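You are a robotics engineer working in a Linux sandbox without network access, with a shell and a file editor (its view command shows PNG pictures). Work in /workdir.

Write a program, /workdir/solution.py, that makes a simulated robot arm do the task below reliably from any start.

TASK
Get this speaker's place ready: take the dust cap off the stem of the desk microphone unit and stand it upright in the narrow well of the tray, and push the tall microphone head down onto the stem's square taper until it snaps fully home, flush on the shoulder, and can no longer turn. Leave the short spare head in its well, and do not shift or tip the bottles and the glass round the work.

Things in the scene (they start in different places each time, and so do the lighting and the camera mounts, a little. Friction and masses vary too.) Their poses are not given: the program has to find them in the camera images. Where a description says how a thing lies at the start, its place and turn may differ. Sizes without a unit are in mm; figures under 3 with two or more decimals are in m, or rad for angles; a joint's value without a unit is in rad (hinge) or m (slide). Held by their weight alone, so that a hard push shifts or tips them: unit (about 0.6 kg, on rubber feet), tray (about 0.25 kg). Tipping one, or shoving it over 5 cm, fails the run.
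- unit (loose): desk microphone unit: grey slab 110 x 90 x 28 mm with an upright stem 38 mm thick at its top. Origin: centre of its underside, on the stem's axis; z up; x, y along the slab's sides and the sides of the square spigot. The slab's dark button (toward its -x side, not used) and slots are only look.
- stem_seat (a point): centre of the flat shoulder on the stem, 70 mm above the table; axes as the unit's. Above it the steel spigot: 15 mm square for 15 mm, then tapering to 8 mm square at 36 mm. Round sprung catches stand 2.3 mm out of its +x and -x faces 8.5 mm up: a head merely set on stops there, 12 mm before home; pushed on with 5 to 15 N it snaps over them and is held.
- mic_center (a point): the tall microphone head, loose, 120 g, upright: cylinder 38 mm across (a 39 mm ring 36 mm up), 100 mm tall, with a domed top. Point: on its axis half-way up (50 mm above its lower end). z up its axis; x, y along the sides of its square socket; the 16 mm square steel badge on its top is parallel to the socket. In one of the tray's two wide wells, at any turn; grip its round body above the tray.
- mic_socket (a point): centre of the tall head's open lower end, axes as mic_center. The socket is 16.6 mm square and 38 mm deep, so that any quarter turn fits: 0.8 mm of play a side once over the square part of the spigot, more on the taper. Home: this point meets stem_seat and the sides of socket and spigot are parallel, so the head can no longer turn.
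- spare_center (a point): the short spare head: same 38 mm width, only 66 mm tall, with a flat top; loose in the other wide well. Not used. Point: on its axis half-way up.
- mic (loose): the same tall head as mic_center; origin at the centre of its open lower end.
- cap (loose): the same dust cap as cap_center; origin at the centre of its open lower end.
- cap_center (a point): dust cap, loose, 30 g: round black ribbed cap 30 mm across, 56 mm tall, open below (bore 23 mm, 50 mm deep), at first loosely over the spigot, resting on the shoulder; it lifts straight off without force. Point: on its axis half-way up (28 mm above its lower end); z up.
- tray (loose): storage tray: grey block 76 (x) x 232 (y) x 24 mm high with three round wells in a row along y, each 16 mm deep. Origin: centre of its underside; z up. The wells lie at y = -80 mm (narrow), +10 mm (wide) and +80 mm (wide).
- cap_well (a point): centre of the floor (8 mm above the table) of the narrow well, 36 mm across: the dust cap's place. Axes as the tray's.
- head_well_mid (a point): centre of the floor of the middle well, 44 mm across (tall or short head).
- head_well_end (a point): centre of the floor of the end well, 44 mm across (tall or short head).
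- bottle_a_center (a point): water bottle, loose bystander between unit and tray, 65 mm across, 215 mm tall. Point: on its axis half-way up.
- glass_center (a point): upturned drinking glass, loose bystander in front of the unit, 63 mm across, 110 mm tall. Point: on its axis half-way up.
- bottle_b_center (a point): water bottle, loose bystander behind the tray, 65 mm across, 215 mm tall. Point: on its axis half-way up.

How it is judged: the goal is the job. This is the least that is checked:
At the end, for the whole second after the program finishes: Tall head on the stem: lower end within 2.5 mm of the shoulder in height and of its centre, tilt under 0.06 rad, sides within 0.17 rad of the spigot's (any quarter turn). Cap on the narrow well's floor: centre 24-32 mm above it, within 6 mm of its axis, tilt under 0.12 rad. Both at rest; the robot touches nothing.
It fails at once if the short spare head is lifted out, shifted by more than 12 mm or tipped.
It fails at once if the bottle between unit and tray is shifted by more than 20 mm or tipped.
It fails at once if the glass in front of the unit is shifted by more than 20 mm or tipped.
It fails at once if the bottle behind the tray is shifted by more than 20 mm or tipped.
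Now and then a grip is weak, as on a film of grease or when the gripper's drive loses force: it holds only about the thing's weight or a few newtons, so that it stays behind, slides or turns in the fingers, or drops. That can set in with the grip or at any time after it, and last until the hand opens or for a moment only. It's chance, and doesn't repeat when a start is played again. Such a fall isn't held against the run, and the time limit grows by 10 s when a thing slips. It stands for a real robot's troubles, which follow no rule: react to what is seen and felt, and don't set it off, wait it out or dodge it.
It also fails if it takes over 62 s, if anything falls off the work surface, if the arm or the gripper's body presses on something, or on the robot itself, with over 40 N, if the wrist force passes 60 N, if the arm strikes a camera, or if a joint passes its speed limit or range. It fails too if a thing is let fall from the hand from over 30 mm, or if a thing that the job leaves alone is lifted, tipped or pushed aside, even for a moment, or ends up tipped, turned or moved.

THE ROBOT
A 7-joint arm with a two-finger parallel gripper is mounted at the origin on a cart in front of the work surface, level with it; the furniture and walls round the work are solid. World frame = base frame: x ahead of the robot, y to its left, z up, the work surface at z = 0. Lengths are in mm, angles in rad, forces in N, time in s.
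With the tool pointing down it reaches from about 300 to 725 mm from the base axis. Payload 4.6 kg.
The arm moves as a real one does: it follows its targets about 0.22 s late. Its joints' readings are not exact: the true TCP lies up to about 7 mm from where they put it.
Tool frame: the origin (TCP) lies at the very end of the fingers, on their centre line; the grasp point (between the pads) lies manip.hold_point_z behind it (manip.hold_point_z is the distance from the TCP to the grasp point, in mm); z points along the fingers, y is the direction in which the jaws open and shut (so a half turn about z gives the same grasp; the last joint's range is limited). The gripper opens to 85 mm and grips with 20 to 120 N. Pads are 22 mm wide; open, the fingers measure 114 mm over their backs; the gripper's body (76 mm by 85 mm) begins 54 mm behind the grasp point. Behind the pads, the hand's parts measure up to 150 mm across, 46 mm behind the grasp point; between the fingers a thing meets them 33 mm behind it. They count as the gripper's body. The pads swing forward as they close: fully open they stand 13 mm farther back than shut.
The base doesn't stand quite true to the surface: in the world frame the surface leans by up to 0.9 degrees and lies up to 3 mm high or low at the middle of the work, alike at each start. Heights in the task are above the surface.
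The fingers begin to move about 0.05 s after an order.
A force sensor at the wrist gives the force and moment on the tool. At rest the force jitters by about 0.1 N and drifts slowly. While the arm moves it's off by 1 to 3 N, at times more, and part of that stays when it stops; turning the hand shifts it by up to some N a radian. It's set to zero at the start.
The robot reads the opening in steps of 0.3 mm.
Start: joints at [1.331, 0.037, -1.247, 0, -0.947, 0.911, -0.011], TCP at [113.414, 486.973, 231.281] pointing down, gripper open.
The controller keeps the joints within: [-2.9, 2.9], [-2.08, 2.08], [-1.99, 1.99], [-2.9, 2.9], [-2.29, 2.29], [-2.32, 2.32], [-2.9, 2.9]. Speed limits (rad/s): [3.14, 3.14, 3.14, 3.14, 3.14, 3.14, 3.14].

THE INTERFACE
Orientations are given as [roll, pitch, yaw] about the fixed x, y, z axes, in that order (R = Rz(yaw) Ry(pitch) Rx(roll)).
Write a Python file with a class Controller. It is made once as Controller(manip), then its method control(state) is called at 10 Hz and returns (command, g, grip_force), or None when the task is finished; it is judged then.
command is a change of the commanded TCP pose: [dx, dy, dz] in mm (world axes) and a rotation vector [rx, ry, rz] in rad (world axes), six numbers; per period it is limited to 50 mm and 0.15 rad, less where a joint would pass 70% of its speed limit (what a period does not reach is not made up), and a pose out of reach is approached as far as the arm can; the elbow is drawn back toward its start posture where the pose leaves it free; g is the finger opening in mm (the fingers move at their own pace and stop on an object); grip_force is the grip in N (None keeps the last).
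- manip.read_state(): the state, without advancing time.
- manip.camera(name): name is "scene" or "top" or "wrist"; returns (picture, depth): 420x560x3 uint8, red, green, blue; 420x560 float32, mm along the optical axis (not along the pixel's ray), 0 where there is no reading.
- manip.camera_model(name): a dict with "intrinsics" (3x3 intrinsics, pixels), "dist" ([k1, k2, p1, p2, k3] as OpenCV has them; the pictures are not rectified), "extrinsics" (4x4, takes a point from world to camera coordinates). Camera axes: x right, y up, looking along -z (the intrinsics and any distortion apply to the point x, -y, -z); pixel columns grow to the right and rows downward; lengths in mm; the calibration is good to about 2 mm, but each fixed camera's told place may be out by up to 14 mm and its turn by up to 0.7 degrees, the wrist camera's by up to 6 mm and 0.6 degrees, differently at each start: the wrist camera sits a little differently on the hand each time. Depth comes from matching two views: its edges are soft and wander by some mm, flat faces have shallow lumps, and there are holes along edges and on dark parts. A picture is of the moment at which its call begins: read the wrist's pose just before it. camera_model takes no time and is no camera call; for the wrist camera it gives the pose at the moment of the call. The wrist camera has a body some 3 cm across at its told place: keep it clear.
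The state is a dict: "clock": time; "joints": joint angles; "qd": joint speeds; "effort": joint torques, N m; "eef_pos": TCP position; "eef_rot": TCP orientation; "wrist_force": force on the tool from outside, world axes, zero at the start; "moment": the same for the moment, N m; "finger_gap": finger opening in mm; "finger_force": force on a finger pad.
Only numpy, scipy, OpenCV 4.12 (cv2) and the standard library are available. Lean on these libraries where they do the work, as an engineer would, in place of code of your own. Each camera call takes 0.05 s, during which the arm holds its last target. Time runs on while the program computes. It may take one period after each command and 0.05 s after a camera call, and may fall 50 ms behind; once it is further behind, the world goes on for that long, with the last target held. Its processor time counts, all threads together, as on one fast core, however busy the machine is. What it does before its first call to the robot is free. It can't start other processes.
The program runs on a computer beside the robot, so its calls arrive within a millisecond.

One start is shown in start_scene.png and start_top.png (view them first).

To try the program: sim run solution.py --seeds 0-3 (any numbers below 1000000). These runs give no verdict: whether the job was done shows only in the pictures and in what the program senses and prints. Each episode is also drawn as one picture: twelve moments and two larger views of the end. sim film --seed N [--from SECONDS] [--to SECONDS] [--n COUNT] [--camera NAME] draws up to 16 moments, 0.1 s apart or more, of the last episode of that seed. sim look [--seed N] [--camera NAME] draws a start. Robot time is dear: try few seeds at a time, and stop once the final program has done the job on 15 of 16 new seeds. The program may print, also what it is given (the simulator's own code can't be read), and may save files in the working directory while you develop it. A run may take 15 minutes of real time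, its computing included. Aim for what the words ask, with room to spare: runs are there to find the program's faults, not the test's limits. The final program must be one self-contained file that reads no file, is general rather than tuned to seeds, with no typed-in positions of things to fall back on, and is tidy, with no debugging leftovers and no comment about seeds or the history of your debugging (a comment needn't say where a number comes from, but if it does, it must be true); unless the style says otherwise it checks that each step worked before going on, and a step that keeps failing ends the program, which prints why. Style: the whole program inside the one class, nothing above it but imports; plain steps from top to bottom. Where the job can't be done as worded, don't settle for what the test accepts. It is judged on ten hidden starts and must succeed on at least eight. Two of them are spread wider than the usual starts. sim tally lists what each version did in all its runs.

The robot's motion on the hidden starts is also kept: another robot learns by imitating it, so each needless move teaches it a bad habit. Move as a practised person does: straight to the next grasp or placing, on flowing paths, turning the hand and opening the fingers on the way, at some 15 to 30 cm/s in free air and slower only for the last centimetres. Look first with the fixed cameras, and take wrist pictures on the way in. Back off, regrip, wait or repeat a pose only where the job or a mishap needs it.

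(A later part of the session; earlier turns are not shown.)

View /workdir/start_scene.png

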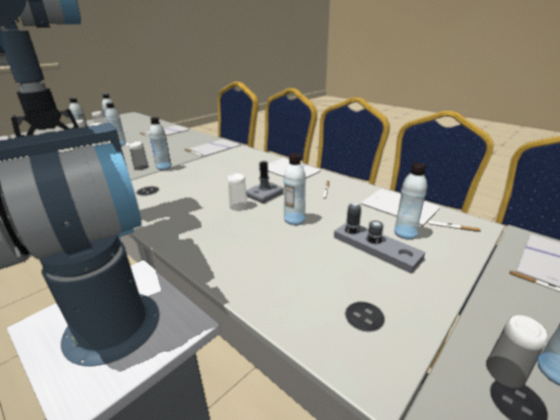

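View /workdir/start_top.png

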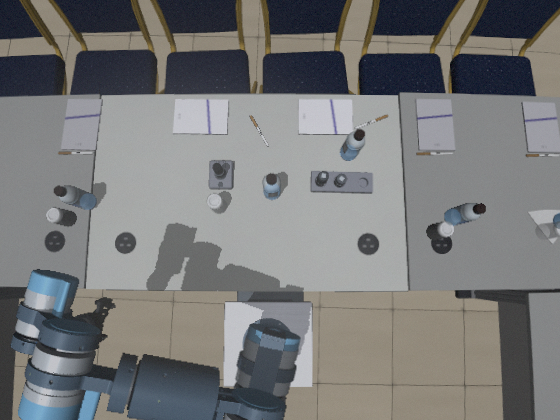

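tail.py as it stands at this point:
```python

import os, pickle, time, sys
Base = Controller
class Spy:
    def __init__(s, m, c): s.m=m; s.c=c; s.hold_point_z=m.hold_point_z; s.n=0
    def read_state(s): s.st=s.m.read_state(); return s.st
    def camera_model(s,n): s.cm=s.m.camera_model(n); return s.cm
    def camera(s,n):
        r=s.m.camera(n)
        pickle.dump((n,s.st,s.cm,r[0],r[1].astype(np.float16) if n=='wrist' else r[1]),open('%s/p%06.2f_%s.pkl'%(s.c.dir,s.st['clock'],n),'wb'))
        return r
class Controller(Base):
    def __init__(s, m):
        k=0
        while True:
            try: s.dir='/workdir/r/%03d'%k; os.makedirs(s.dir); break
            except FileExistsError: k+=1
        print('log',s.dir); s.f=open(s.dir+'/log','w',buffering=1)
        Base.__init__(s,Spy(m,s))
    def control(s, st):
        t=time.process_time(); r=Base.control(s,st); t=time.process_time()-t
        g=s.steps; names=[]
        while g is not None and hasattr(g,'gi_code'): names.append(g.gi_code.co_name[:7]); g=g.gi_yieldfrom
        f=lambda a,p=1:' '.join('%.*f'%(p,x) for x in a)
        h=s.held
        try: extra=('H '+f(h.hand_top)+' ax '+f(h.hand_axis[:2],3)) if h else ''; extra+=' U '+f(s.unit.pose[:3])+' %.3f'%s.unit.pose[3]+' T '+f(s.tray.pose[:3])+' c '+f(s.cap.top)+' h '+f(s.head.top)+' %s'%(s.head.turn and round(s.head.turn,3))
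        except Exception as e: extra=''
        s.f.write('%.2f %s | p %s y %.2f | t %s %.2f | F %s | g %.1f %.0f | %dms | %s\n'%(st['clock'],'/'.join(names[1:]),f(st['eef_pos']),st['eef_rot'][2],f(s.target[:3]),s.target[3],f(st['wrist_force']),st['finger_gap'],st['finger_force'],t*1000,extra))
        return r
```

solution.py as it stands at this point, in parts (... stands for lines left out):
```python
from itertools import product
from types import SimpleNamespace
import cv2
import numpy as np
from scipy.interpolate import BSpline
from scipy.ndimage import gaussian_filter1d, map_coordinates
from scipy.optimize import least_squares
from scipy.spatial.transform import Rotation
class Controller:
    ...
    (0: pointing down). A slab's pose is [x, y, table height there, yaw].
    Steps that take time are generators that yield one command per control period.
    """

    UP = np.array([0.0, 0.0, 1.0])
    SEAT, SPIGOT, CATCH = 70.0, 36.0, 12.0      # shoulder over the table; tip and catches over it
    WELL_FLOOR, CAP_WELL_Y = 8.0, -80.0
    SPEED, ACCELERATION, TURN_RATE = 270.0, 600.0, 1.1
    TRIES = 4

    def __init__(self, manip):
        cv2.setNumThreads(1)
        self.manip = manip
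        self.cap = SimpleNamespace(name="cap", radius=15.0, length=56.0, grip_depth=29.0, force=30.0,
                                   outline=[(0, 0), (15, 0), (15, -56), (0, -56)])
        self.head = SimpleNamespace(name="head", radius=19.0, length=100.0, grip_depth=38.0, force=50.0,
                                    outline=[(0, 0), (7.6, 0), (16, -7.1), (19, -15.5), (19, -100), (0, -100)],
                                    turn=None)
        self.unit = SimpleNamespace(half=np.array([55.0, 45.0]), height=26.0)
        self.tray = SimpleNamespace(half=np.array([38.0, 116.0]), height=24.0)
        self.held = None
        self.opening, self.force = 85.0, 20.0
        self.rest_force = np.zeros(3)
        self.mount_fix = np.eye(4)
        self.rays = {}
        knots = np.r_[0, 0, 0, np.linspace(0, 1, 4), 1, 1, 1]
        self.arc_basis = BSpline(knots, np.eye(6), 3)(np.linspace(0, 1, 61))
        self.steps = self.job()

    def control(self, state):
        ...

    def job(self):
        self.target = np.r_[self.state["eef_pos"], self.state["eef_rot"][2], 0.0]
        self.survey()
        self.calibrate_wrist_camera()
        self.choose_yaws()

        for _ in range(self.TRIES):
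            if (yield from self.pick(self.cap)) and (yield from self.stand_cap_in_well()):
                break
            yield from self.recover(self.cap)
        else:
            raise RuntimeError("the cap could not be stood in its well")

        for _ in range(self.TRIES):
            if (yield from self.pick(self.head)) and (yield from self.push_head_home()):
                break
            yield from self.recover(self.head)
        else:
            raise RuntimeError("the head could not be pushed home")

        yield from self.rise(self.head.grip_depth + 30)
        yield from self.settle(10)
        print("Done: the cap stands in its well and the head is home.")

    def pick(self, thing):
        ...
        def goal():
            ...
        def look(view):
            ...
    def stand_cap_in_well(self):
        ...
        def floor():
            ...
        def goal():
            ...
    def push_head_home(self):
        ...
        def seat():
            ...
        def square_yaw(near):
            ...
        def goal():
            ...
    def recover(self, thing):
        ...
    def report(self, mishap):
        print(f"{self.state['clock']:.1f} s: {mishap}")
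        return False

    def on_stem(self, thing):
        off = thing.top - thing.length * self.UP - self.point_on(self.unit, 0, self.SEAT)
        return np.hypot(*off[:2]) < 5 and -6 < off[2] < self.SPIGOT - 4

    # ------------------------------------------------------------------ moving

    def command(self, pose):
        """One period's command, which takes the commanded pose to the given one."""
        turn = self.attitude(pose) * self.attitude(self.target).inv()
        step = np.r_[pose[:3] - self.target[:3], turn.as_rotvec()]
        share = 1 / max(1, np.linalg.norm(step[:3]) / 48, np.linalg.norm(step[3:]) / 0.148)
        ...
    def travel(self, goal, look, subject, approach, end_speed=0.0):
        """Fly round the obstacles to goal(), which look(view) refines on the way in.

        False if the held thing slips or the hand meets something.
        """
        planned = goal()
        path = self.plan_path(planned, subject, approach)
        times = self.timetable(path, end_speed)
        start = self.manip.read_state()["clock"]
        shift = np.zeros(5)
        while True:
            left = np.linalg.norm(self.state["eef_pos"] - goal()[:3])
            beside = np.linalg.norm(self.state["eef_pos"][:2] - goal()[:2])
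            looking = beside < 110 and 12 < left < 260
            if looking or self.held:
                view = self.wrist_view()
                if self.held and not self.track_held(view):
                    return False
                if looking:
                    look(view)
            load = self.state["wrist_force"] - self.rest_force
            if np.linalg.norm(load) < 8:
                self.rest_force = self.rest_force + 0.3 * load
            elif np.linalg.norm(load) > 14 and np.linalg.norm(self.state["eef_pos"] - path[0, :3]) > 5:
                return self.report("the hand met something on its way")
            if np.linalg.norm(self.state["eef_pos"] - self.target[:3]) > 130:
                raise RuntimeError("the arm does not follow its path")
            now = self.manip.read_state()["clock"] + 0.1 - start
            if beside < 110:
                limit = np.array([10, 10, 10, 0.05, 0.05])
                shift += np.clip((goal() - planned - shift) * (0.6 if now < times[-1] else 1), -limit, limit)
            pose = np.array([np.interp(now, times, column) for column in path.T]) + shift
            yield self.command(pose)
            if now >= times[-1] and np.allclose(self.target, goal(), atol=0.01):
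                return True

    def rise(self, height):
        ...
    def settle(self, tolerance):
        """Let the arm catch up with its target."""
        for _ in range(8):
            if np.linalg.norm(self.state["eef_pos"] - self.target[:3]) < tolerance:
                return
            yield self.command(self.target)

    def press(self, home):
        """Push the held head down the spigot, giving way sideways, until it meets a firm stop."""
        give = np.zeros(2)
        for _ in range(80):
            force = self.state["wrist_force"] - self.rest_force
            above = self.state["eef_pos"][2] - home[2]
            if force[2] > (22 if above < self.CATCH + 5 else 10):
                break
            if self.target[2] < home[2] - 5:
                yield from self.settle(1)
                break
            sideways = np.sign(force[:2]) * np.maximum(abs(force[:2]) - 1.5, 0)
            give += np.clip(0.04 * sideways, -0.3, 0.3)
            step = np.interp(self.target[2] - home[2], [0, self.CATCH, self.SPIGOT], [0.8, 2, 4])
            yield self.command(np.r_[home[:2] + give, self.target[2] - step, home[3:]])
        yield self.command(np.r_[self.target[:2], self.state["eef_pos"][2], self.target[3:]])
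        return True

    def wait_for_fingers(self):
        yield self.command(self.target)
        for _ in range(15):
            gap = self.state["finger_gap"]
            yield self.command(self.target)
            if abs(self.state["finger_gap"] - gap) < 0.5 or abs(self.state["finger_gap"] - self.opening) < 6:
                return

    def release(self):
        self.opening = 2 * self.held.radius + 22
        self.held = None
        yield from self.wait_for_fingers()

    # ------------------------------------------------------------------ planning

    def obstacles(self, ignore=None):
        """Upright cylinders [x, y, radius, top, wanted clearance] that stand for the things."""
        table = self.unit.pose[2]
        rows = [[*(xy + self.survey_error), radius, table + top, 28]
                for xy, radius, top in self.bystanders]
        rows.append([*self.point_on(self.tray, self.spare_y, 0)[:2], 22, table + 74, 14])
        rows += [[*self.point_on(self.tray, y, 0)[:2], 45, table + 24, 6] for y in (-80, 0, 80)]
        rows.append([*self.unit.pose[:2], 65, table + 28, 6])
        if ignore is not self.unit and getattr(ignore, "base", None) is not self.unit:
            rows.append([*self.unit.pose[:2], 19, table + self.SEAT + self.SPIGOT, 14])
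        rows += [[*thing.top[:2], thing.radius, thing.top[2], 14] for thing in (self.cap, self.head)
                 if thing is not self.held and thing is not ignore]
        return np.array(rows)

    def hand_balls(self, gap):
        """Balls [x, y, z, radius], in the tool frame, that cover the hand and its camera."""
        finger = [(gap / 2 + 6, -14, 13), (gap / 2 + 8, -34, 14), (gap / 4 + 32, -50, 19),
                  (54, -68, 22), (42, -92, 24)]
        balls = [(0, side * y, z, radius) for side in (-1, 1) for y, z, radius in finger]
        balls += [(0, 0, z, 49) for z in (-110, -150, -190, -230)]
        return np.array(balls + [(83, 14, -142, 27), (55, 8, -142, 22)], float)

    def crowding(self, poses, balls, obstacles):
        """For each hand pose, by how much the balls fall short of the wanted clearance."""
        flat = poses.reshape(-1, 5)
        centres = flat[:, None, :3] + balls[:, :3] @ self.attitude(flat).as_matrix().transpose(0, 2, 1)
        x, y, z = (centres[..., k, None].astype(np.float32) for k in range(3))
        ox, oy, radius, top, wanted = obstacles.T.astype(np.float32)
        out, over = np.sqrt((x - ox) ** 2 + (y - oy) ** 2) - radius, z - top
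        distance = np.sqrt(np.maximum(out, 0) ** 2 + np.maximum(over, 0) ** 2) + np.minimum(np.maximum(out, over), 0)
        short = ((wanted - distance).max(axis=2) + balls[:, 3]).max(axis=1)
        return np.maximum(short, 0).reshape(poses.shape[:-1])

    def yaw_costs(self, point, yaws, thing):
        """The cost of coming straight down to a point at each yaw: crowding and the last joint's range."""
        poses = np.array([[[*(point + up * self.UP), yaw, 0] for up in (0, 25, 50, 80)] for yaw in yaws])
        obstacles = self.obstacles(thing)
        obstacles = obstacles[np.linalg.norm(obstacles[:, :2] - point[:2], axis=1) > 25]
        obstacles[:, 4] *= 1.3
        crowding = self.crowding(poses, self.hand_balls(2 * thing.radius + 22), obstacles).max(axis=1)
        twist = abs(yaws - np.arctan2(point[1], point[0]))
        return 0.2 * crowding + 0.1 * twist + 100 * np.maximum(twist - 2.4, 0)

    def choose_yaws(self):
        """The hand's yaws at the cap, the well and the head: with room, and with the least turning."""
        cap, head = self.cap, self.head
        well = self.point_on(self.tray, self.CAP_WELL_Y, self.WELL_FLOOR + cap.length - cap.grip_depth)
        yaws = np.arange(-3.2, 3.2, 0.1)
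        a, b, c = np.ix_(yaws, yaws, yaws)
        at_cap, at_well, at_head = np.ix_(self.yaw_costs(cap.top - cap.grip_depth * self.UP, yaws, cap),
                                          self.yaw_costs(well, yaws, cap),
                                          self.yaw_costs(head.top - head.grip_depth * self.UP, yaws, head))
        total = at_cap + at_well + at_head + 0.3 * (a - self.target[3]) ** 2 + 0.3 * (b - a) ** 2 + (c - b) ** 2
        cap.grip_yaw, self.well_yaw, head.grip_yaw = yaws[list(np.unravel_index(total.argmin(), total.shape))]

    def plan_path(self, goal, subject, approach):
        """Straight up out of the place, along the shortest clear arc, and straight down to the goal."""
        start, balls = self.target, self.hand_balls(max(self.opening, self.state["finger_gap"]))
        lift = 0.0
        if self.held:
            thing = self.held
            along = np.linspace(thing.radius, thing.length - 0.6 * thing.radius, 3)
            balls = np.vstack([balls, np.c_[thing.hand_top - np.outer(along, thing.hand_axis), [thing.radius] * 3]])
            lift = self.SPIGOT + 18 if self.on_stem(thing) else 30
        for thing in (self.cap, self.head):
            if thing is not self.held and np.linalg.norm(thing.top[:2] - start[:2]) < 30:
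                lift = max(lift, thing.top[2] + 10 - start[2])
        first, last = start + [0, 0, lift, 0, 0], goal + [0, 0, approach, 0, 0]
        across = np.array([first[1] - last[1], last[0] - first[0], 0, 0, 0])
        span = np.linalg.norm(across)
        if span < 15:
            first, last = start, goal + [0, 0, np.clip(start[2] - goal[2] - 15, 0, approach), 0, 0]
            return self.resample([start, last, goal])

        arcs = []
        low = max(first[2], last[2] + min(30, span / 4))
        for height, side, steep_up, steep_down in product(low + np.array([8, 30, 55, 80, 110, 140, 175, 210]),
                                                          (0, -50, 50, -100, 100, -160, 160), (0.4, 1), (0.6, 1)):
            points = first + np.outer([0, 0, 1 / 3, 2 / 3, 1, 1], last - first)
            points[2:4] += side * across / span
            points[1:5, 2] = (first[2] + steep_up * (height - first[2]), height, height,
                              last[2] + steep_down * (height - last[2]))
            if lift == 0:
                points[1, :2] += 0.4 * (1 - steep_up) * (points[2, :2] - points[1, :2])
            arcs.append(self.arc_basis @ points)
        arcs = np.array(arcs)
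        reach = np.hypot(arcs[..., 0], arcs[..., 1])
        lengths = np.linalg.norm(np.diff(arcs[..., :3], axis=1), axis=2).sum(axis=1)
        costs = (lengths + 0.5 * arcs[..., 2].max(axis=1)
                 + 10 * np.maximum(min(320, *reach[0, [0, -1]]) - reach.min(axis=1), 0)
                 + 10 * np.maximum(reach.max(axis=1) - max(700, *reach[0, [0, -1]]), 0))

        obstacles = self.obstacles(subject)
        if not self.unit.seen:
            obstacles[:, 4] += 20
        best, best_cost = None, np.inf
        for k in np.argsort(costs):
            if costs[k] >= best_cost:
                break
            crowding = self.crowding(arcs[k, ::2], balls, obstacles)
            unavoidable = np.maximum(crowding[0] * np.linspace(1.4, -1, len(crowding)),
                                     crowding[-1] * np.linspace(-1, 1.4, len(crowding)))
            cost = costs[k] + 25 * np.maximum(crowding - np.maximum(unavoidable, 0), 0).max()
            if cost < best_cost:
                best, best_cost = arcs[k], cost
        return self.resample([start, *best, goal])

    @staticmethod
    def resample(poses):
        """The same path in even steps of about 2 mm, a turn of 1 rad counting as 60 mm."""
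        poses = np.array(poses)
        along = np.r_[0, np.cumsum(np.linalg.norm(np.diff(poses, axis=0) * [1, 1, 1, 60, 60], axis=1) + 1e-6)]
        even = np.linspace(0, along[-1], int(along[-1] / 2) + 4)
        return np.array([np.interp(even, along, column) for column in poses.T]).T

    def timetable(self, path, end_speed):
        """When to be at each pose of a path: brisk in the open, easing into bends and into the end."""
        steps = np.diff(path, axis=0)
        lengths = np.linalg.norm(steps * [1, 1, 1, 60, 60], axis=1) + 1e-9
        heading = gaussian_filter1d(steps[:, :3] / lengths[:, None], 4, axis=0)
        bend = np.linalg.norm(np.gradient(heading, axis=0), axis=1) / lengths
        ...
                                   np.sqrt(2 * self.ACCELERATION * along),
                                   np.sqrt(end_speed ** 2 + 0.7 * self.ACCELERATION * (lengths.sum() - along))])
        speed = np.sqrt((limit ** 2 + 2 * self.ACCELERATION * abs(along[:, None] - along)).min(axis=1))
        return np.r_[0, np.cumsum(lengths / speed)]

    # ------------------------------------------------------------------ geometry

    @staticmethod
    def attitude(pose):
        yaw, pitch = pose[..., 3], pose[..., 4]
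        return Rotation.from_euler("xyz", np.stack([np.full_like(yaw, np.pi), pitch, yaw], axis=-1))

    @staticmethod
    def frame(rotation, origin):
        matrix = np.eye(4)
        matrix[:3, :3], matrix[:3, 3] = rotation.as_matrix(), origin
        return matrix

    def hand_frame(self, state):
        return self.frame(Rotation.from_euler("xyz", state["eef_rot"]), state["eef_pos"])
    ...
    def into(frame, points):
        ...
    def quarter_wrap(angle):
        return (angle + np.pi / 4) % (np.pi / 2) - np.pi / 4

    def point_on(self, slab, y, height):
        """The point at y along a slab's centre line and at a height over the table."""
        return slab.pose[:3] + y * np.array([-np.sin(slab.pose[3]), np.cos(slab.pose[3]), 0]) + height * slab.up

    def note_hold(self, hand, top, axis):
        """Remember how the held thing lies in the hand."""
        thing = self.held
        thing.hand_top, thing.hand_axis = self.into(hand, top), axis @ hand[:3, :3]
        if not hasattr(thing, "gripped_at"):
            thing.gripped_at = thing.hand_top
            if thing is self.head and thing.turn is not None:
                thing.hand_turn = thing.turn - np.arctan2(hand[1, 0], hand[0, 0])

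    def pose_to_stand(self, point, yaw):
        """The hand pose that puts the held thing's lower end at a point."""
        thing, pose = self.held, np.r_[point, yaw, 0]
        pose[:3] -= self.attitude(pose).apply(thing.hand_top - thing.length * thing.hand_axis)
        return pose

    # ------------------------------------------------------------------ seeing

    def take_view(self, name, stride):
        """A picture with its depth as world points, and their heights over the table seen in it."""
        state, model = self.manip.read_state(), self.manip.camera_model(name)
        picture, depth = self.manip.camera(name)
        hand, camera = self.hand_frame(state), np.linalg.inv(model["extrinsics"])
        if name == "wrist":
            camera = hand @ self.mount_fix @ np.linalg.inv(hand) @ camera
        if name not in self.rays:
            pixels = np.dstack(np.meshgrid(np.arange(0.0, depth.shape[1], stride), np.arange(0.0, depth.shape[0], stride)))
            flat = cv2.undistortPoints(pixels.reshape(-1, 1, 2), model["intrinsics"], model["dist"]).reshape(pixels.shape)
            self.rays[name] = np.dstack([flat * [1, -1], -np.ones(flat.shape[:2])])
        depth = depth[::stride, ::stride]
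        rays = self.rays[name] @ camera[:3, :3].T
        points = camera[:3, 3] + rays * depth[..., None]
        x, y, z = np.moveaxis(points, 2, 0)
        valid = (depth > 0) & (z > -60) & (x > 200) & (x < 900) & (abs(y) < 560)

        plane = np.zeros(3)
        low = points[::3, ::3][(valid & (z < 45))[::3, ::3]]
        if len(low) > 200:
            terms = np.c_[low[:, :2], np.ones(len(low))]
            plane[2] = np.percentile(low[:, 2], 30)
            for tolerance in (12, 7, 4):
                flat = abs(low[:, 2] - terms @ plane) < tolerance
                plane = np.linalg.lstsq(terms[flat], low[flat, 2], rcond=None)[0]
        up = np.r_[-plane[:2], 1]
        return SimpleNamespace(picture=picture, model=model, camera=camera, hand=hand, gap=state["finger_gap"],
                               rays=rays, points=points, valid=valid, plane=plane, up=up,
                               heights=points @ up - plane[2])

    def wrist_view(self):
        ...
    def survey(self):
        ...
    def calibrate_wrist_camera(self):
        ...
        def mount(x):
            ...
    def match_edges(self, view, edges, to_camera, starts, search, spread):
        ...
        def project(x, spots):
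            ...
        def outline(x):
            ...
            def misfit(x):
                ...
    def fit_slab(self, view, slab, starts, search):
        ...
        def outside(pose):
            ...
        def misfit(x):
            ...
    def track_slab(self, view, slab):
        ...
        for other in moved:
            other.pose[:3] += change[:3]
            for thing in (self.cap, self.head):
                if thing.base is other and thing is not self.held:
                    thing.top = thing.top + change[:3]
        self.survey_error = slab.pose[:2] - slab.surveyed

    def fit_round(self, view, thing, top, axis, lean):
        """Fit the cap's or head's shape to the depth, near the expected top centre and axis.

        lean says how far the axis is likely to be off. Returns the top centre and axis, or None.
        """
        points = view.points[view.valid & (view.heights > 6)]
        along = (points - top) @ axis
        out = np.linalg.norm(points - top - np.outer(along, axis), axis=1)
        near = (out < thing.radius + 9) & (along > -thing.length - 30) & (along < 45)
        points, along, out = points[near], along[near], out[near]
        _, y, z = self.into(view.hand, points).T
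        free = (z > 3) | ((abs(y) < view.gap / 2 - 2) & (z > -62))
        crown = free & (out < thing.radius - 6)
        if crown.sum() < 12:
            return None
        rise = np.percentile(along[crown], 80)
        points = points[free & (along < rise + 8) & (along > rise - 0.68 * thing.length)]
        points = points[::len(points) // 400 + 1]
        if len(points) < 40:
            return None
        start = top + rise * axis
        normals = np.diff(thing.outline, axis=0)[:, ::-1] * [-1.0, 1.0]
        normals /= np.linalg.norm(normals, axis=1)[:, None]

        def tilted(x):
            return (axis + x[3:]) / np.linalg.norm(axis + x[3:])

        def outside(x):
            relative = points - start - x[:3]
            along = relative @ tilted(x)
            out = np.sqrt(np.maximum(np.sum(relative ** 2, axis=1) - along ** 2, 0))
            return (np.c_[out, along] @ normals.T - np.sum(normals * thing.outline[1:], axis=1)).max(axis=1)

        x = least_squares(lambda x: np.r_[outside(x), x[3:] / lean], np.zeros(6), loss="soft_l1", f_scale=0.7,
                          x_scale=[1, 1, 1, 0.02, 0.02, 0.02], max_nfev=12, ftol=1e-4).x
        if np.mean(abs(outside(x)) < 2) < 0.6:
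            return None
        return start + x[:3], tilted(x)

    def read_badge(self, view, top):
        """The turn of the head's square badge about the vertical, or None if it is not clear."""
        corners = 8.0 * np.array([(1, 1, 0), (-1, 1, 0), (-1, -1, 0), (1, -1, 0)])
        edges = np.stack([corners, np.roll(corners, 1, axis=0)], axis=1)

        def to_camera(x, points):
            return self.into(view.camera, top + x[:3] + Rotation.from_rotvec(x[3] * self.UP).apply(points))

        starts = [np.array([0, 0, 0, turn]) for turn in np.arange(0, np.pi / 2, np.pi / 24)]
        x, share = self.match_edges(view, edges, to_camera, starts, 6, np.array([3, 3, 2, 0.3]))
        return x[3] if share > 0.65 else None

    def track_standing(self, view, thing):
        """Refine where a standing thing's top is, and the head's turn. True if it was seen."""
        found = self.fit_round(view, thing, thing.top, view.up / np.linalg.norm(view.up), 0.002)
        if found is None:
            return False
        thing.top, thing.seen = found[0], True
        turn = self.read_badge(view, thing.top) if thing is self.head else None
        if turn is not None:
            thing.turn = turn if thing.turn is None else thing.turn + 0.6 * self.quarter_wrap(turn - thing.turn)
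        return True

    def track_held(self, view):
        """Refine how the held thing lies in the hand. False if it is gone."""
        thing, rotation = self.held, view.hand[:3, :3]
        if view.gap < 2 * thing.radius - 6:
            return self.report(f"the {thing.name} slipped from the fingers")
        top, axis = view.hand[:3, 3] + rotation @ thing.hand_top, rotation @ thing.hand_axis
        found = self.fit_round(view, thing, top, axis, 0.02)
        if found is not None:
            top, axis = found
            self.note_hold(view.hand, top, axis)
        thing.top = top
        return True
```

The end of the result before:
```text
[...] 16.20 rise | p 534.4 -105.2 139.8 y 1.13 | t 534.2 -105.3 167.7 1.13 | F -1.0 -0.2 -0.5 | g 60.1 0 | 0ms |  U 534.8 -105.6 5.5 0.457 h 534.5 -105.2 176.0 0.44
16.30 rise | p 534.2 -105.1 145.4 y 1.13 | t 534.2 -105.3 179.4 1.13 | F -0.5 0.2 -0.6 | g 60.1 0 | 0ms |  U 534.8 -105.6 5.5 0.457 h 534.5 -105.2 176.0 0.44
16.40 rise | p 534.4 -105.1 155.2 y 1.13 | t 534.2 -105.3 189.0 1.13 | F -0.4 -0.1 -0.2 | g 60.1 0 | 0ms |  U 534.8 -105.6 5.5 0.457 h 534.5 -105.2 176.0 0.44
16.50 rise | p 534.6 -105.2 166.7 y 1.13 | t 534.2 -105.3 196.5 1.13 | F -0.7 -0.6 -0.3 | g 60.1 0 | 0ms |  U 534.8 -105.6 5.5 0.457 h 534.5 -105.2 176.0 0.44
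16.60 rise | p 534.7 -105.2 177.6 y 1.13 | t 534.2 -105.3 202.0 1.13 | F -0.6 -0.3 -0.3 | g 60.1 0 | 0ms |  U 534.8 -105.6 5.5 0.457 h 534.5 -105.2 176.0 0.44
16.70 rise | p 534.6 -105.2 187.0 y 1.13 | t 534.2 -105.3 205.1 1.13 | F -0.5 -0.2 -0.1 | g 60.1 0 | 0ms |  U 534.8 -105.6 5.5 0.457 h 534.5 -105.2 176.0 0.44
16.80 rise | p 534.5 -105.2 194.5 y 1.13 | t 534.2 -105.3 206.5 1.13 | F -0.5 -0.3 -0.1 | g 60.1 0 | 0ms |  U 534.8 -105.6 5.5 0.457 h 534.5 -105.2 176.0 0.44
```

```bash
cd /workdir; cp solution.py old1.py; python3 - <<'E'
s=open('solution.py').read()
def rep(a,b):
    global s
    assert s.count(a)==1,a
    s=s.replace(a,b)
def between(a,b,new):
    global s
    i=s.index(a);j=s.index(b,i) if b else len(s)
    s=s[:i]+new+s[j:]
rep("grip_depth=38.0, force=50.0","grip_depth=37.0, force=38.0")
rep("grip_depth=29.0, force=30.0,","grip_depth=31.0, force=30.0,")
rep("TRIES = 4","TRIES = 5")
between("        for _ in range(self.TRIES):\n            if (yield from self.pick(self.cap))","    # ------------------------------------------------------------------ moving",'''        yield from self.transfer(self.cap, self.stand_cap_in_well, self.cap_is_in_well)
        yield from self.transfer(self.head, self.push_head_on, self.head_is_home)
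        yield from self.rise(self.head.grip_depth + 30)
        yield from self.settle(15)
        print("Done: the cap stands in its well and the head is home.")

    def transfer(self, thing, place, is_in_place):
        """Pick a thing, place it and look at the result; after a mishap go on from where it is."""
        for _ in range(self.TRIES):
            if self.held or (yield from self.pick(thing)):
                yield from place()
            if self.held:
                yield from self.rise(40)
                continue
            yield from self.locate(thing)
            if is_in_place():
                return
            self.report(f"the {thing.name} is not in its place yet")
        raise RuntimeError(f"the {thing.name} is not in its place after {self.TRIES} tries")

    def pick(self, thing):
        """Go to a standing thing, looking on the way in, and grip it. True if it is held."""
        def goal():
            return np.r_[thing.top - thing.grip_depth * self.UP, thing.grip_yaw, 0]

        def look(view):
            if thing.base is not None:
                self.track_slab(view, thing.base)
            self.track_standing(view, thing)

        self.opening, thing.seen = self.open_for(thing), False
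        if not (yield from self.travel(goal, look, thing, approach=thing.grip_depth + 25)):
            return False
        if not thing.seen or (thing is self.head and thing.turn is None):
            return self.report(f"the {thing.name} was not seen clearly")
        return (yield from self.grip(thing, self.UP))

    def stand_cap_in_well(self):
        def goal():
            return self.pose_to_stand(self.well_floor() + 0.5 * self.UP, self.well_yaw)

        if (yield from self.travel(goal, lambda view: self.track_slab(view, self.tray), self.tray, approach=45)):
            yield from self.settle(1.5)
            self.cap.base = self.tray
            yield from self.release()

    def push_head_on(self):
        head = self.head

        def square_yaw(near):
            return near + self.quarter_wrap(self.unit.pose[3] - head.hand_turn - near)

        def pose_over_seat(height):
            return self.pose_to_stand(self.seat() + height * self.unit.up, square_yaw(yaw))

        yaw = square_yaw(self.target[3])
        if self.height_on_stem(head) > self.CATCH + 3 or abs(yaw - self.target[3]) > 0.12:
            yaw = self.best_yaw(pose_over_seat(0)[:3], yaw + np.pi / 2 * np.arange(-3, 4), head)
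            if not (yield from self.travel(lambda: pose_over_seat(self.SPIGOT + 6),
                                           lambda view: self.track_slab(view, self.unit),
                                           self.unit, approach=25, end_speed=45)):
                return
        yield from self.press(pose_over_seat(0))
        if self.held and self.height_on_stem(head) < self.SPIGOT - 8:
            head.base = self.unit
            head.grip_yaw = self.target[3]
            yield from self.release()

    def cap_is_in_well(self):
        off = self.foot(self.cap) - self.well_floor()
        return np.hypot(*off[:2]) < 5 and abs(off[2]) < 3.5

    def head_is_home(self):
        return self.height_on_stem(self.head) < 2.5

    def report(self, mishap):
        print(f"{self.state['clock']:.1f} s: {mishap}")
        return False

    # ------------------------------------------------------------------ after a fall

    def locate(self, thing):
        """See where a thing is that has left the hand. If it fell, find it and stand it up."""
        for _ in range(self.TRIES):
            view = self.wrist_view()
            if thing.base is not None:
                self.track_slab(view, thing.base)
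            if self.track_standing(view, thing):
                return
            thing.base = thing.turn = None
            thing.top, axis = yield from self.search(thing)
            if axis[2] < 0.95:
                yield from self.stand_up(thing, axis)
            elif self.height_on_stem(thing) < self.SPIGOT:
                thing.base = self.unit
            thing.grip_yaw = self.best_yaw(thing.top - thing.grip_depth * self.UP, np.arange(-3.2, 3.2, 0.1), thing)
            if axis[2] >= 0.95:
                return
        raise RuntimeError(f"the fallen {thing.name} could not be stood up")

    def search(self, thing):
        """Look from above until a fallen thing is seen at rest. Returns an end's centre and its axis."""
        yield from self.rise(max(self.LOOKOUT - self.target[2], 0))
        for _ in range(4):
            last = None
            for _ in range(25):
                yield self.command(self.target)
                found = self.find_stray(self.wrist_view(), thing)
                if found is None and last is None:
                    break
                if found and last and np.linalg.norm(self.middle(thing, *found) - self.middle(thing, *last)) < 2:
                    return found
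                last = found
            points = self.stray_points(self.take_view("top", 1), thing, self.survey_error)
            if points is not None:
                spot = points[:, :2].mean(axis=0)
                bearing, reach = np.arctan2(spot[1], spot[0]), np.clip(np.hypot(*spot), 330, 700)
            else:       # the arm may be hiding it from the top camera
                bearing, reach = np.arctan2(self.target[1], self.target[0]), 450
                bearing -= np.copysign(0.8, bearing)
            vantage = np.array([reach * np.cos(bearing), reach * np.sin(bearing), self.LOOKOUT,
                                np.clip(self.target[3], bearing - 2, bearing + 2), 0])
            yield from self.travel(lambda: vantage, None, thing, approach=0)
            yield from self.settle(5)
        raise RuntimeError(f"the fallen {thing.name} cannot be found")

    def stand_up(self, thing, axis):
        """Grip a lying thing with the hand leaning one way, and set it down upright leaning the other."""
        def roomiest(poses, balls):
            """The best of some hand poses, provided that it can be taken up without a knock."""
            poses = np.array(poses)
            poses[:, 3] = (poses[:, 3] + np.pi) % (2 * np.pi) - np.pi
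            costs = self.pose_costs(poses, balls, self.obstacles(thing))
            best = np.argmin(costs + 0.5 * abs(poses[:, 3] - self.target[3])
                             + 0.005 * np.linalg.norm(poses[:, :3] - thing.top, axis=1))
            bystanders = self.obstacles(thing)[:len(self.bystanders) + 1] * [1, 1, 1, 1, 0]
            if costs[best] > 50 or self.crowding(poses[best], balls, bystanders) > 0:
                raise RuntimeError(f"there is no room to stand the fallen {thing.name} up")
            return poses[best]

        def heading():
            return np.arctan2(axis[1], axis[0])

        def look(view):
            nonlocal axis
            thing.top, axis = self.fit_lying(view, thing, thing.top, axis) or (thing.top, axis)

        def grip_pose(side):
            pose = np.r_[thing.top - 0.32 * thing.length * axis, heading() + (side < 0) * np.pi,
                         side * np.arccos(axis[2]) / 2]
            pose[:3] += self.attitude(pose).apply([0, 0, thing.radius - 10])
            pose[3] = near + (pose[3] - near + np.pi) % (2 * np.pi) - np.pi
            return pose

        # Look at one end from aslant, to tell the closed top from the open lower end.
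        balls, middle = self.hand_balls(self.open_for(thing)), self.middle(thing, thing.top, axis)
        vantage = roomiest([[*(middle[:2] + side * 0.8 * height * axis[:2]), middle[2] + height,
                             heading() + (side < 0) * np.pi, 0.35]
                            for side in (1, -1) for height in (70, 130, 220)], balls)
        yield from self.travel(lambda: vantage, None, thing, approach=0)
        yield from self.settle(3)
        view = self.wrist_view()
        if axis @ (view.camera[:3, 3] - middle) < 0:
            thing.top, axis = thing.top - thing.length * axis, -axis
        look(view)
        if self.end_is_open(view, thing.top, axis):
            thing.top, axis = thing.top - thing.length * axis, -axis
            look(view)
        if axis[2] < -0.3:
            raise RuntimeError(f"the fallen {thing.name} is upside down")

        near = 0.0
        near, pitch = roomiest([grip_pose(1), grip_pose(-1)], balls)[3:]
        if not ((yield from self.travel(lambda: grip_pose(np.sign(pitch)), look, thing, approach=60))
                and (yield from self.grip(thing, axis))):
            return

        obstacles = self.obstacles(thing)
        spots = np.r_[thing.top[:2], self.unit.pose[2]] + np.mgrid[-160:161:80, -160:161:80, 0:1].reshape(3, -1).T
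        spots = [spot for spot in spots if 380 < spot[0] and np.hypot(*spot[:2]) < 640
                 and (np.linalg.norm(obstacles[:, :2] - spot[:2], axis=1) - obstacles[:, 2]).min() > 55]
        if not spots:
            raise RuntimeError(f"there is no free spot for the fallen {thing.name}")
        place = roomiest([self.pose_to_stand(spot, yaw) for spot in spots for yaw in np.arange(-3, 3.1, 0.5)], balls)
        spot = place[:3] + self.attitude(place).apply(thing.hand_top - thing.length * thing.hand_axis)

        def find_table(view):
            spot[2] = view.plane @ [*spot[:2], 1] + 1

        if (yield from self.travel(lambda: self.pose_to_stand(spot, place[3]), find_table, thing, approach=40)):
            yield from self.settle(1)
        if self.held:
            yield from self.release()
            yield from self.rise(thing.grip_depth + 15)

''')
rep("    SPEED, ACC","    LOOKOUT = 255.0                             # hand height that clears the bottles\n    SPEED, ACC")
between("        planned = goal()\n","    def rise(",'''        planned = goal()
        path = self.plan_path(planned, subject, approach)
        times = self.timetable(path, end_speed)
        start = self.manip.read_state()["clock"]
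        shift, most = np.zeros(5), np.array([10, 10, 10, 0.05, 0.05])
        while True:
            hand = self.state["eef_pos"]
            looking = look and np.linalg.norm(hand[:2] - goal()[:2]) < 110 and hand[2] - goal()[2] < 240
            if looking or self.held:
                view = self.wrist_view()
                if self.held and not (yield from self.check_hold(view)):
                    return False
                if looking:
                    look(view)
            load = self.state["wrist_force"] - self.rest_force
            if np.linalg.norm(load) < 8:
                self.rest_force = self.rest_force + 0.3 * load
            elif np.linalg.norm(load) > 14 and np.linalg.norm(hand - path[0, :3]) > 5:
                yield self.command(np.r_[hand + 3 * load / np.linalg.norm(load), self.target[3:]])
                return self.report("the hand met something on its way")
            if np.linalg.norm(hand - self.target[:3]) > 130:
                raise RuntimeError("the arm does not follow its path")

            now = self.manip.read_state()["clock"] + 0.1 - start
            if np.linalg.norm(hand - path[0, :3]) > 50 or now > times[-1] / 2:
                shift += np.clip((goal() - planned - shift) * (0.6 if now < times[-1] else 1), -most, most)
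            yield self.command(np.array([np.interp(now, times, column) for column in path.T]) + shift)
            if now >= times[-1] and np.allclose(self.target, goal(), atol=0.01):
                return True

''')
between("    def press(self, home):","    # ------------------------------------------------------------------ planning",'''    def press(self, home):
        """Push the held head down the spigot, giving way sideways, until it meets a firm stop or slides."""
        head, give = self.head, np.zeros(2)
        depth = head.hand_top[2]
        self.force = head.force
        while self.target[2] > home[2] - 5:
            load = self.state["wrist_force"] - self.rest_force
            at_catches = 4 < self.state["eef_pos"][2] - home[2] < self.CATCH + 4
            if load[2] > (26 if at_catches else 10):
                break
            period, above = 0.1, self.target[2] - home[2]
            if above > 0:
                period = 0.15
                if not (yield from self.check_hold(self.wrist_view(), may_let_go=False)):
                    return
                if depth - head.hand_top[2] > 3.5:
                    head.force = min(head.force + 15, 70)
                    self.report("the head slides in the fingers")
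                    break
            give += np.clip(0.04 * np.sign(load[:2]) * np.maximum(abs(load[:2]) - 1.5, 0), -0.3, 0.3)
            speed = np.interp(above, [1, 8, self.CATCH + 2, self.SPIGOT], [8, 20, 25, 45])
            yield self.command(np.r_[home[:2] + give, self.target[2] - speed * period, home[3:]])
        yield self.command(np.r_[self.target[:2], self.state["eef_pos"][2] + 0.5, self.target[3:]])
        head.top = self.held_top(self.hand_frame(self.state))

    def grip(self, thing, axis):
        """Close the fingers on a thing. True if they stop at its width."""
        yield from self.settle(2.5)
        self.opening, self.force = 0.0, thing.force
        yield from self.wait_for_fingers()
        if abs(self.state["finger_gap"] - 2 * thing.radius) > 4:
            self.opening = self.open_for(thing)
            yield from self.wait_for_fingers()
            return self.report(f"the fingers missed the {thing.name}")
        hand = self.hand_frame(self.state)
        self.held = thing
        thing.hand_top, thing.hand_axis = self.into(hand, thing.top) * [1, 0, 1], axis @ hand[:3, :3]
        thing.gripped_top, thing.gripped_depth = thing.top, thing.hand_top[2]
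        if thing.turn is not None:
            thing.hand_turn = thing.turn - self.target[3]
        return True

    def check_hold(self, view, may_let_go=True):
        """Watch and feel the held thing. False, with the hand opened, if it is lost or stays behind."""
        thing = self.held
        self.track_held(view)
        from_rest = thing.top - thing.gripped_top
        over_rest = np.hypot(*from_rest[:2]) < 8
        if view.gap < 2 * thing.radius - 6:
            self.report(f"the {thing.name} slipped from the fingers")
        elif self.state["finger_force"] > 5 and thing.hand_top[2] - thing.gripped_depth < 3:
            return True
        elif may_let_go and over_rest and from_rest[2] < 6:
            self.report(f"the grip on the {thing.name} is weak")
        else:
            self.force = 80.0
            return True
        self.held, self.opening = None, self.open_for(thing)
        if over_rest:
            thing.top = thing.gripped_top
            yield self.command(np.r_[self.state["eef_pos"] + 15 * self.UP, self.target[3:]])
        yield from self.wait_for_fingers()
        return False

    def release(self):
        self.held.top = self.held_top(self.hand_frame(self.state))
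        self.held, self.opening = None, self.open_for(self.held)
        yield from self.wait_for_fingers()

    def wait_for_fingers(self):
        yield self.command(self.target)
        for _ in range(15):
            gap = self.state["finger_gap"]
            yield self.command(self.target)
            if abs(self.state["finger_gap"] - gap) < 0.5 or abs(self.state["finger_gap"] - self.opening) < 6:
                return

''')
rep('''self.point_on(self.tray, y, 0)[:2], 45, table + 24, 6] for y in (-80, 0, 80)]''','''self.point_on(self.tray, y, 0)[:2], 43, table + 24, 6] for y in range(-80, 81, 40)]''')
rep('''        balls += [(0, 0, z, 49) for z in (-110, -150, -190, -230)]
''','''        balls += [(0, 0, z, 49) for z in (-110, -150, -190, -230, -280)] + [(0, 0, -360, 75), (0, 0, -450, 110)]
''')
rep("that cover the hand and its camera","that cover the hand, the wrist and its camera")
between("    def yaw_costs(","    def choose_yaws",'''    def pose_costs(self, poses, balls, obstacles):
        """The cost of coming straight down to each pose: crowding, and strain on the wrist's joints."""
        columns = poses[:, None] + np.outer([0, 25, 50, 80], [0, 0, 1, 0, 0])
        crowding = self.crowding(columns, balls, obstacles * [1, 1, 1, 1, 1.3]).max(axis=1)
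        wrists = poses[:, :3] + self.attitude(poses).apply([0, 0, -400])
        twist = abs(poses[:, 3] - np.arctan2(wrists[:, 1], wrists[:, 0]))
        stretch = np.maximum(abs(np.hypot(wrists[:, 0], wrists[:, 1]) - 520) - 150, 0)
        return 0.2 * crowding + 0.02 * stretch + 0.1 * twist + 200 * np.maximum(twist - 2.4, 0)

    def yaw_costs(self, point, yaws, thing):
        obstacles = self.obstacles(thing)
        beside = np.linalg.norm(obstacles[:, :2] - point[:2], axis=1) > 25
        return self.pose_costs(np.array([[*point, yaw, 0] for yaw in yaws]),
                               self.hand_balls(self.open_for(thing)), obstacles[beside])

    def best_yaw(self, point, yaws, thing):
        return yaws[np.argmin(self.yaw_costs(point, yaws, thing) + abs(yaws - self.target[3]))]

''')
rep("well = self.point_on(self.tray, self.CAP_WELL_Y, self.WELL_FLOOR + cap.length - cap.grip_depth)","well = self.well_floor() + (cap.length - cap.grip_depth) * self.UP")
rep("lift = self.SPIGOT + 18 if self.on_stem(thing) else 30","lift = max(self.SPIGOT + 18 - self.height_on_stem(thing), thing.gripped_top[2] + 42 - thing.top[2], 0)")
rep('''        span = np.linalg.norm(across)
        if span < 15:
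''','''        span = np.linalg.norm(across) + 1e-6
        if span < 15 and abs(goal - start)[3:].sum() < 0.15:
''')
rep("            first, last = start, goal + [0, 0, np.clip(start[2] - goal[2] - 15, 0, approach), 0, 0]\n            return self.resample([start, last, goal])",
"""            bend = start if self.held and start[2] < goal[2] else goal
            return self.resample([start, np.r_[bend[:2], max(start[2] - 5, goal[2]), bend[3:]], goal])""")
between("    def note_hold(","    # ------------------------------------------------------------------ seeing",'''    def seat(self):
        return self.point_on(self.unit, 0, self.SEAT)

    def well_floor(self):
        return self.point_on(self.tray, self.CAP_WELL_Y, self.WELL_FLOOR)

    def foot(self, thing):
        """The centre of an upright thing's lower end."""
        return thing.top - thing.length * (thing.base or self.unit).up

    @staticmethod
    def middle(thing, top, axis):
        return top - thing.length / 2 * axis

    @staticmethod
    def open_for(thing):
        return 2 * thing.radius + 22

    def height_on_stem(self, thing):
        """How far an upright thing's lower end is above the shoulder; infinite if it is not over the stem."""
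        off = self.foot(thing) - self.seat()
        return off[2] if np.hypot(*off[:2]) < 7 else np.inf

    def held_top(self, hand):
        return hand[:3, 3] + hand[:3, :3] @ self.held.hand_top

    def pose_to_stand(self, point, yaw):
        """The hand pose that has the held thing upright, with its lower end at a point."""
        thing = self.held
        pitch = np.arctan2(-thing.hand_axis[0], -thing.hand_axis[2])
        pose = np.r_[point, yaw, pitch * np.clip(abs(pitch) / 0.02 - 1, 0, 1)]
        pose[:3] -= self.attitude(pose).apply(thing.hand_top - thing.length * thing.hand_axis)
        return pose

''')
rep('''        up = np.r_[-plane[:2], 1]
''','''        up = np.r_[-plane[:2], 1]
        _, across, ahead = np.moveaxis(self.into(hand, points), 2, 0)
        not_hand = (ahead > 3) | ((abs(across) < state["finger_gap"] / 2 - 2) & (ahead > -62))
''')
rep("valid=valid, plane=plane, up=up,\n","valid=valid, not_hand=not_hand, plane=plane, up=up,\n")
between("    def fit_round(","    def read_badge",'''    def fit_round(self, thing, points, top, axis, lean):
        """Fit the cap's or head's shape to points, from a top centre and an axis that is off by about lean.

        Returns the top centre, the axis and the share of points that lie on the shape.
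        """
        if len(points) < 40:
            return top, axis, 0.0
        points = points[::len(points) // 400 + 1]
        normals = np.diff(thing.outline, axis=0)[:, ::-1] * [-1.0, 1.0]
        normals /= np.linalg.norm(normals, axis=1)[:, None]

        def tilted(x):
            return (axis + x[3:]) / np.linalg.norm(axis + x[3:])

        def outside(x):
            out, along = self.about_axis(points, top + x[:3], tilted(x))
            return (np.c_[out, along] @ normals.T - np.sum(normals * thing.outline[1:], axis=1)).max(axis=1)

        x = least_squares(lambda x: np.r_[outside(x), 0.05 * x[:3], x[3:] / lean], np.zeros(6), loss="soft_l1",
                          f_scale=0.7, x_scale=[1, 1, 1, 0.02, 0.02, 0.02], max_nfev=12, ftol=1e-4).x
        return top + x[:3], tilted(x), np.mean(abs(outside(x)) < 2)

    def fit_upright(self, view, thing, top, axis, lean):
        """A thing's top centre and axis, seen from above and near where they are expected; or None."""
        points = view.points[view.valid & view.not_hand & (view.heights > 6)]
        out, along = self.about_axis(points, top, axis)
        crown = (out < thing.radius - 6) & (abs(along) < 30)
        if crown.sum() < 12:
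            return None
        rise = np.percentile(along[crown], 80)
        body = (out < thing.radius + 9) & (along < rise + 8) & (along > rise - 0.68 * thing.length)
        top, axis, share = self.fit_round(thing, points[body], top + rise * axis, axis, lean)
        return (top, axis) if share > 0.6 else None

    def fit_lying(self, view, thing, top, axis):
        """A lying thing's top centre and axis, near where they are expected; or None."""
        points = view.points[view.valid & view.not_hand & (view.heights > 8)]
        out, along = self.about_axis(points, top, axis)
        body = (out < thing.radius + 7) & (along < 9) & (along > -thing.length - 9)
        top, axis, share = self.fit_round(thing, points[body], top, axis, 0.1)
        return (top, axis) if share > 0.6 else None

    def end_is_open(self, view, end, outward):
        """Whether the rays through the middle of a thing's end go on into a hole."""
        rays, eye = view.rays[view.valid], view.camera[:3, 3]
        crossings = eye + rays * ((end - eye) @ outward / (rays @ outward))[:, None]
        out, along = self.about_axis(view.points[view.valid], end, outward)
        return np.sum((out < 6) & (abs(along) < 10)) < 0.5 * np.sum(np.linalg.norm(crossings - end, axis=1) < 6)

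    def stray_points(self, view, thing, error=(0, 0)):
        """The points of the widest thing in a view that is none of the known ones; None if there is none."""
        points = view.points + [*error, 0]
        stray = view.valid & view.not_hand & (view.heights > 12)
        stray &= cv2.dilate((view.valid & view.not_hand & (view.heights > 225)).astype(np.uint8), np.ones((7, 7))) == 0
        for x, y, radius, top, wanted in self.obstacles(thing):
            stray &= ((np.hypot(points[..., 0] - x, points[..., 1] - y) > radius + 0.45 * wanted)
                      | (view.heights > top - self.unit.pose[2] + 8))
        count, labels = cv2.connectedComponents(cv2.morphologyEx(stray.astype(np.uint8), cv2.MORPH_OPEN, np.ones((3, 3))))
        blobs = [points[labels == label] for label in range(1, count)]
        areas = [16 * len(np.unique(blob[:, :2] // 4, axis=0)) for blob in blobs]
        return blobs[np.argmax(areas)] if blobs and max(areas) > 450 else None

    def find_stray(self, view, thing):
        """An end's centre and the axis of a fallen thing, standing or lying; or None."""
        points = self.stray_points(view, thing)
        if points is None:
            return None
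        upper = points[points[:, 2] > np.percentile(points[:, 2], 95) - 12]
        top = np.r_[upper[:, :2].mean(axis=0), np.percentile(upper[:, 2], 80)]
        axis = np.linalg.svd(points - points.mean(axis=0), full_matrices=False)[2][0]
        fits = [self.fit_round(thing, points, top, self.UP, 0.05)]
        for way in (axis, -axis):
            start = points.mean(axis=0) - 0.7 * thing.radius * self.UP + thing.length / 2 * way
            fits.append(self.fit_round(thing, points, start, way, 0.2))
        top, axis, share = max(fits, key=lambda fit: fit[2])
        if axis[2] < 0:
            top, axis = top - thing.length * axis, -axis
        return (top, axis) if share > 0.7 else None

''')
between("    def track_standing(",None,'''    def track_standing(self, view, thing):
        """Refine where a standing thing's top is, and the head's turn. True if it was seen."""
        found = self.fit_upright(view, thing, thing.top, view.up, 0.002)
        if found is None or abs(found[0][2] - thing.top[2]) > 16:
            return False
        thing.top, thing.seen = found[0], True
        turn = self.read_badge(view, thing.top) if thing is self.head else None
        if turn is not None:
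            thing.turn = turn if thing.turn is None else thing.turn + 0.6 * self.quarter_wrap(turn - thing.turn)
        return True

    def track_held(self, view):
        """Refine how an upright thing lies in the hand, and the head's turn in it."""
        thing, rotation = self.held, view.hand[:3, :3]
        thing.top = self.held_top(view.hand)
        if thing.hand_axis[2] > -0.85:
            return
        found = self.fit_upright(view, thing, thing.top, rotation @ thing.hand_axis, 0.02)
        if found is None:
            return
        thing.top = found[0]
        thing.hand_top = self.into(view.hand, thing.top)
        thing.hand_axis = thing.hand_axis + 0.6 * (found[1] @ rotation - thing.hand_axis)
        turn = self.read_badge(view, thing.top) if thing.turn is not None else None
        if turn is not None:
            yaw = np.arctan2(rotation[1, 0], rotation[0, 0])
            thing.hand_turn += 0.5 * self.quarter_wrap(turn - yaw - thing.hand_turn)
            thing.turn = thing.hand_turn + yaw
''')
rep('''    @staticmethod
    def quarter_wrap''','''    @staticmethod
    def about_axis(points, origin, axis):
        """Points' distances from an axis and along it."""
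        along = (points - origin) @ axis
        return np.sqrt(np.maximum(np.sum((points - origin) ** 2, axis=1) - along ** 2, 0)), along

    @staticmethod
    def quarter_wrap''')
rep("outline=[(0, 0), (15, 0), (15, -56), (0, -56)])","outline=[(0, 0), (15, 0), (15, -56), (0, -56)], turn=None)")
rep("        up = np.r_[-plane[:2], 1]\n","        up = np.r_[-plane[:2], 1] / np.hypot(np.hypot(*plane[:2]), 1)\n")
open('solution.py','w').write(s)
E
sed -i "s/' ax '+f(h.hand_axis\[:2\],3))/' ax '+f(h.hand_axis[:2],3)+' ht %.3f'%getattr(h,'hand_turn',0))/; s/' | p %s y/' | p %s y/" tail.py
sed -i "s/| %dms | %s\\\\n'%(/| %dms | %s J %s\\\\n'%(/; s/t\*1000,extra))/t*1000,extra,f(st['joints'],2)))/" tail.py
grep -E "stand_c" r/002/log | cut -d'|' -f5 | tr '\n' ' '; export OMP_NUM_THREADS=1; python3 off.py | head -11 && ./go 2-5
```

```text
 g 29.1 30   g 29.1 30   g 29.1 30   g 29.1 30   g 29.1 30   g 29.1 30   g 29.1 30   g 29.1 30   g 29.1 30   g 29.1 30   g 29.1 30   g 29.1 30   g 29.1 30   g 29.1 30   g 29.1 30   g 29.1 30   g 29.1 30   g 29.1 30   g 29.1 30   g 29.1 30   g 29.1 30   g 29.1 30   g 35.0 0  [503.06 189.9    0.48   2.64] [551.63 -72.29   0.41   0.18] 80 5 [ 3.13 -2.97  0.82] [ 0.4 -0.6 -0.6] [0.31 0.14 0.02]
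[517.18 -84.56  -4.67   0.5 ] [513.03 215.33  -2.78  -0.07] 10 5 [2.29 3.43 0.04] [1.1 1.1 1. ] [0.41 0.11 0.02]
[483.11 273.54   4.44   2.69] [ 541.09 -149.73    4.05   -0.39] 10 5 [ 4.57 -0.7  -1.4 ] [0.5 1.1 1.1] [0.23 0.13 0.01]
[ 397.21 -233.33   -4.46    2.85] [593.69 184.65  -6.62  -0.36] 80 5 [-3.87 -1.96 -3.62] [0.8 1.7 2. ] [0.2  0.12 0.01]
[ 446.17 -172.49   10.73    0.1 ] [419.14 217.93   6.87  -0.29] 80 5 [-0.59 -0.99  1.48] [1.2 1.3 1.8] [0.26 0.12 0.01]
[483.67 233.01  -8.56   2.68] [ 512.79 -144.02   -8.13   -0.27] 10 5 [-0.95 -0.4  -5.74] [ 0.3 -0.9 -1.4] [0.21 0.12 0.01]
[409.94 259.38   8.03   3.02] [ 533.35 -228.38   12.41   -0.14] 10 5 [-0.2  -2.35  3.32] [1.1 1.4 1.4] [0.24 0.13 0.01]
[ 502.98 -264.03   -3.09    2.89] [483.33 125.49  -3.81   0.25] 80 5 [-0.25  1.88  0.23] [ 0.3 -0.5 -0.6] [0.21 0.11 0.01]
[ 560.58 -124.2     9.8     0.27] [592.67 258.     7.9    0.35] 10 5 [ 0.72 -2.67  1.04] [1.1 1.6 1.5] [0.22 0.11 0.01]
[389.36 309.89   0.92   0.26] [ 544.75 -147.14    1.64   -0.11] 80 5 [1.38 2.12 0.4 ] [ 0.4 -0.8 -0.9] [0.24 0.14 0.02]
[502.65 189.57   0.33   2.66] [551.8  -71.22   0.34   0.2 ] 80 5 [ 3.11 -3.06  0.8 ] [ 0.4 -0.5 -0.6] [0.13 0.12 0.01]
seed 2: ran (17.73 s, 0.23 s of it while the program computed)
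  peaks (forces smoothed over 0.04 s; joint_speed as a share of its limit): {'wrist_N': 19.0, 'joint_speed': 0.34}
  printed:
    log /workdir/r/004
    Done: the cap stands in its well and the head is home.
seed 3: ran (17.48 s, 0.13 s of it while the program computed)
  peaks (forces smoothed over 0.04 s; joint_speed as a share of its limit): {'wrist_N': 23.72, 'joint_speed': 0.27}
  printed:
    log /workdir/r/005
    Done: the cap stands in its well and the head is home.
seed 4: ran (16.86 s, 0.16 s of it while the program computed)
  peaks (forces smoothed over 0.04 s; joint_speed as a share of its limit): {'wrist_N': 29.76, 'joint_speed': 0.31}
  printed:
    log /workdir/r/006
    Done: the cap stands in its well and the head is home.
seed 5: ran (18.52 s, 0.12 s of it while the program computed)
  peaks (forces smoothed over 0.04 s; joint_speed as a share of its limit): {'wrist_N': 25.45, 'joint_speed': 0.26}
  printed:
    log /workdir/r/003
    Done: the cap stands in its well and the head is home.
seed 2 drawn, picture: /workdir/pics/film_19_2.png
seed 3 drawn, picture: /workdir/pics/film_19_3.png
seed 4 drawn, picture: /workdir/pics/film_19_4.png
seed 5 drawn, picture: /workdir/pics/film_19_5.png
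4 run
```

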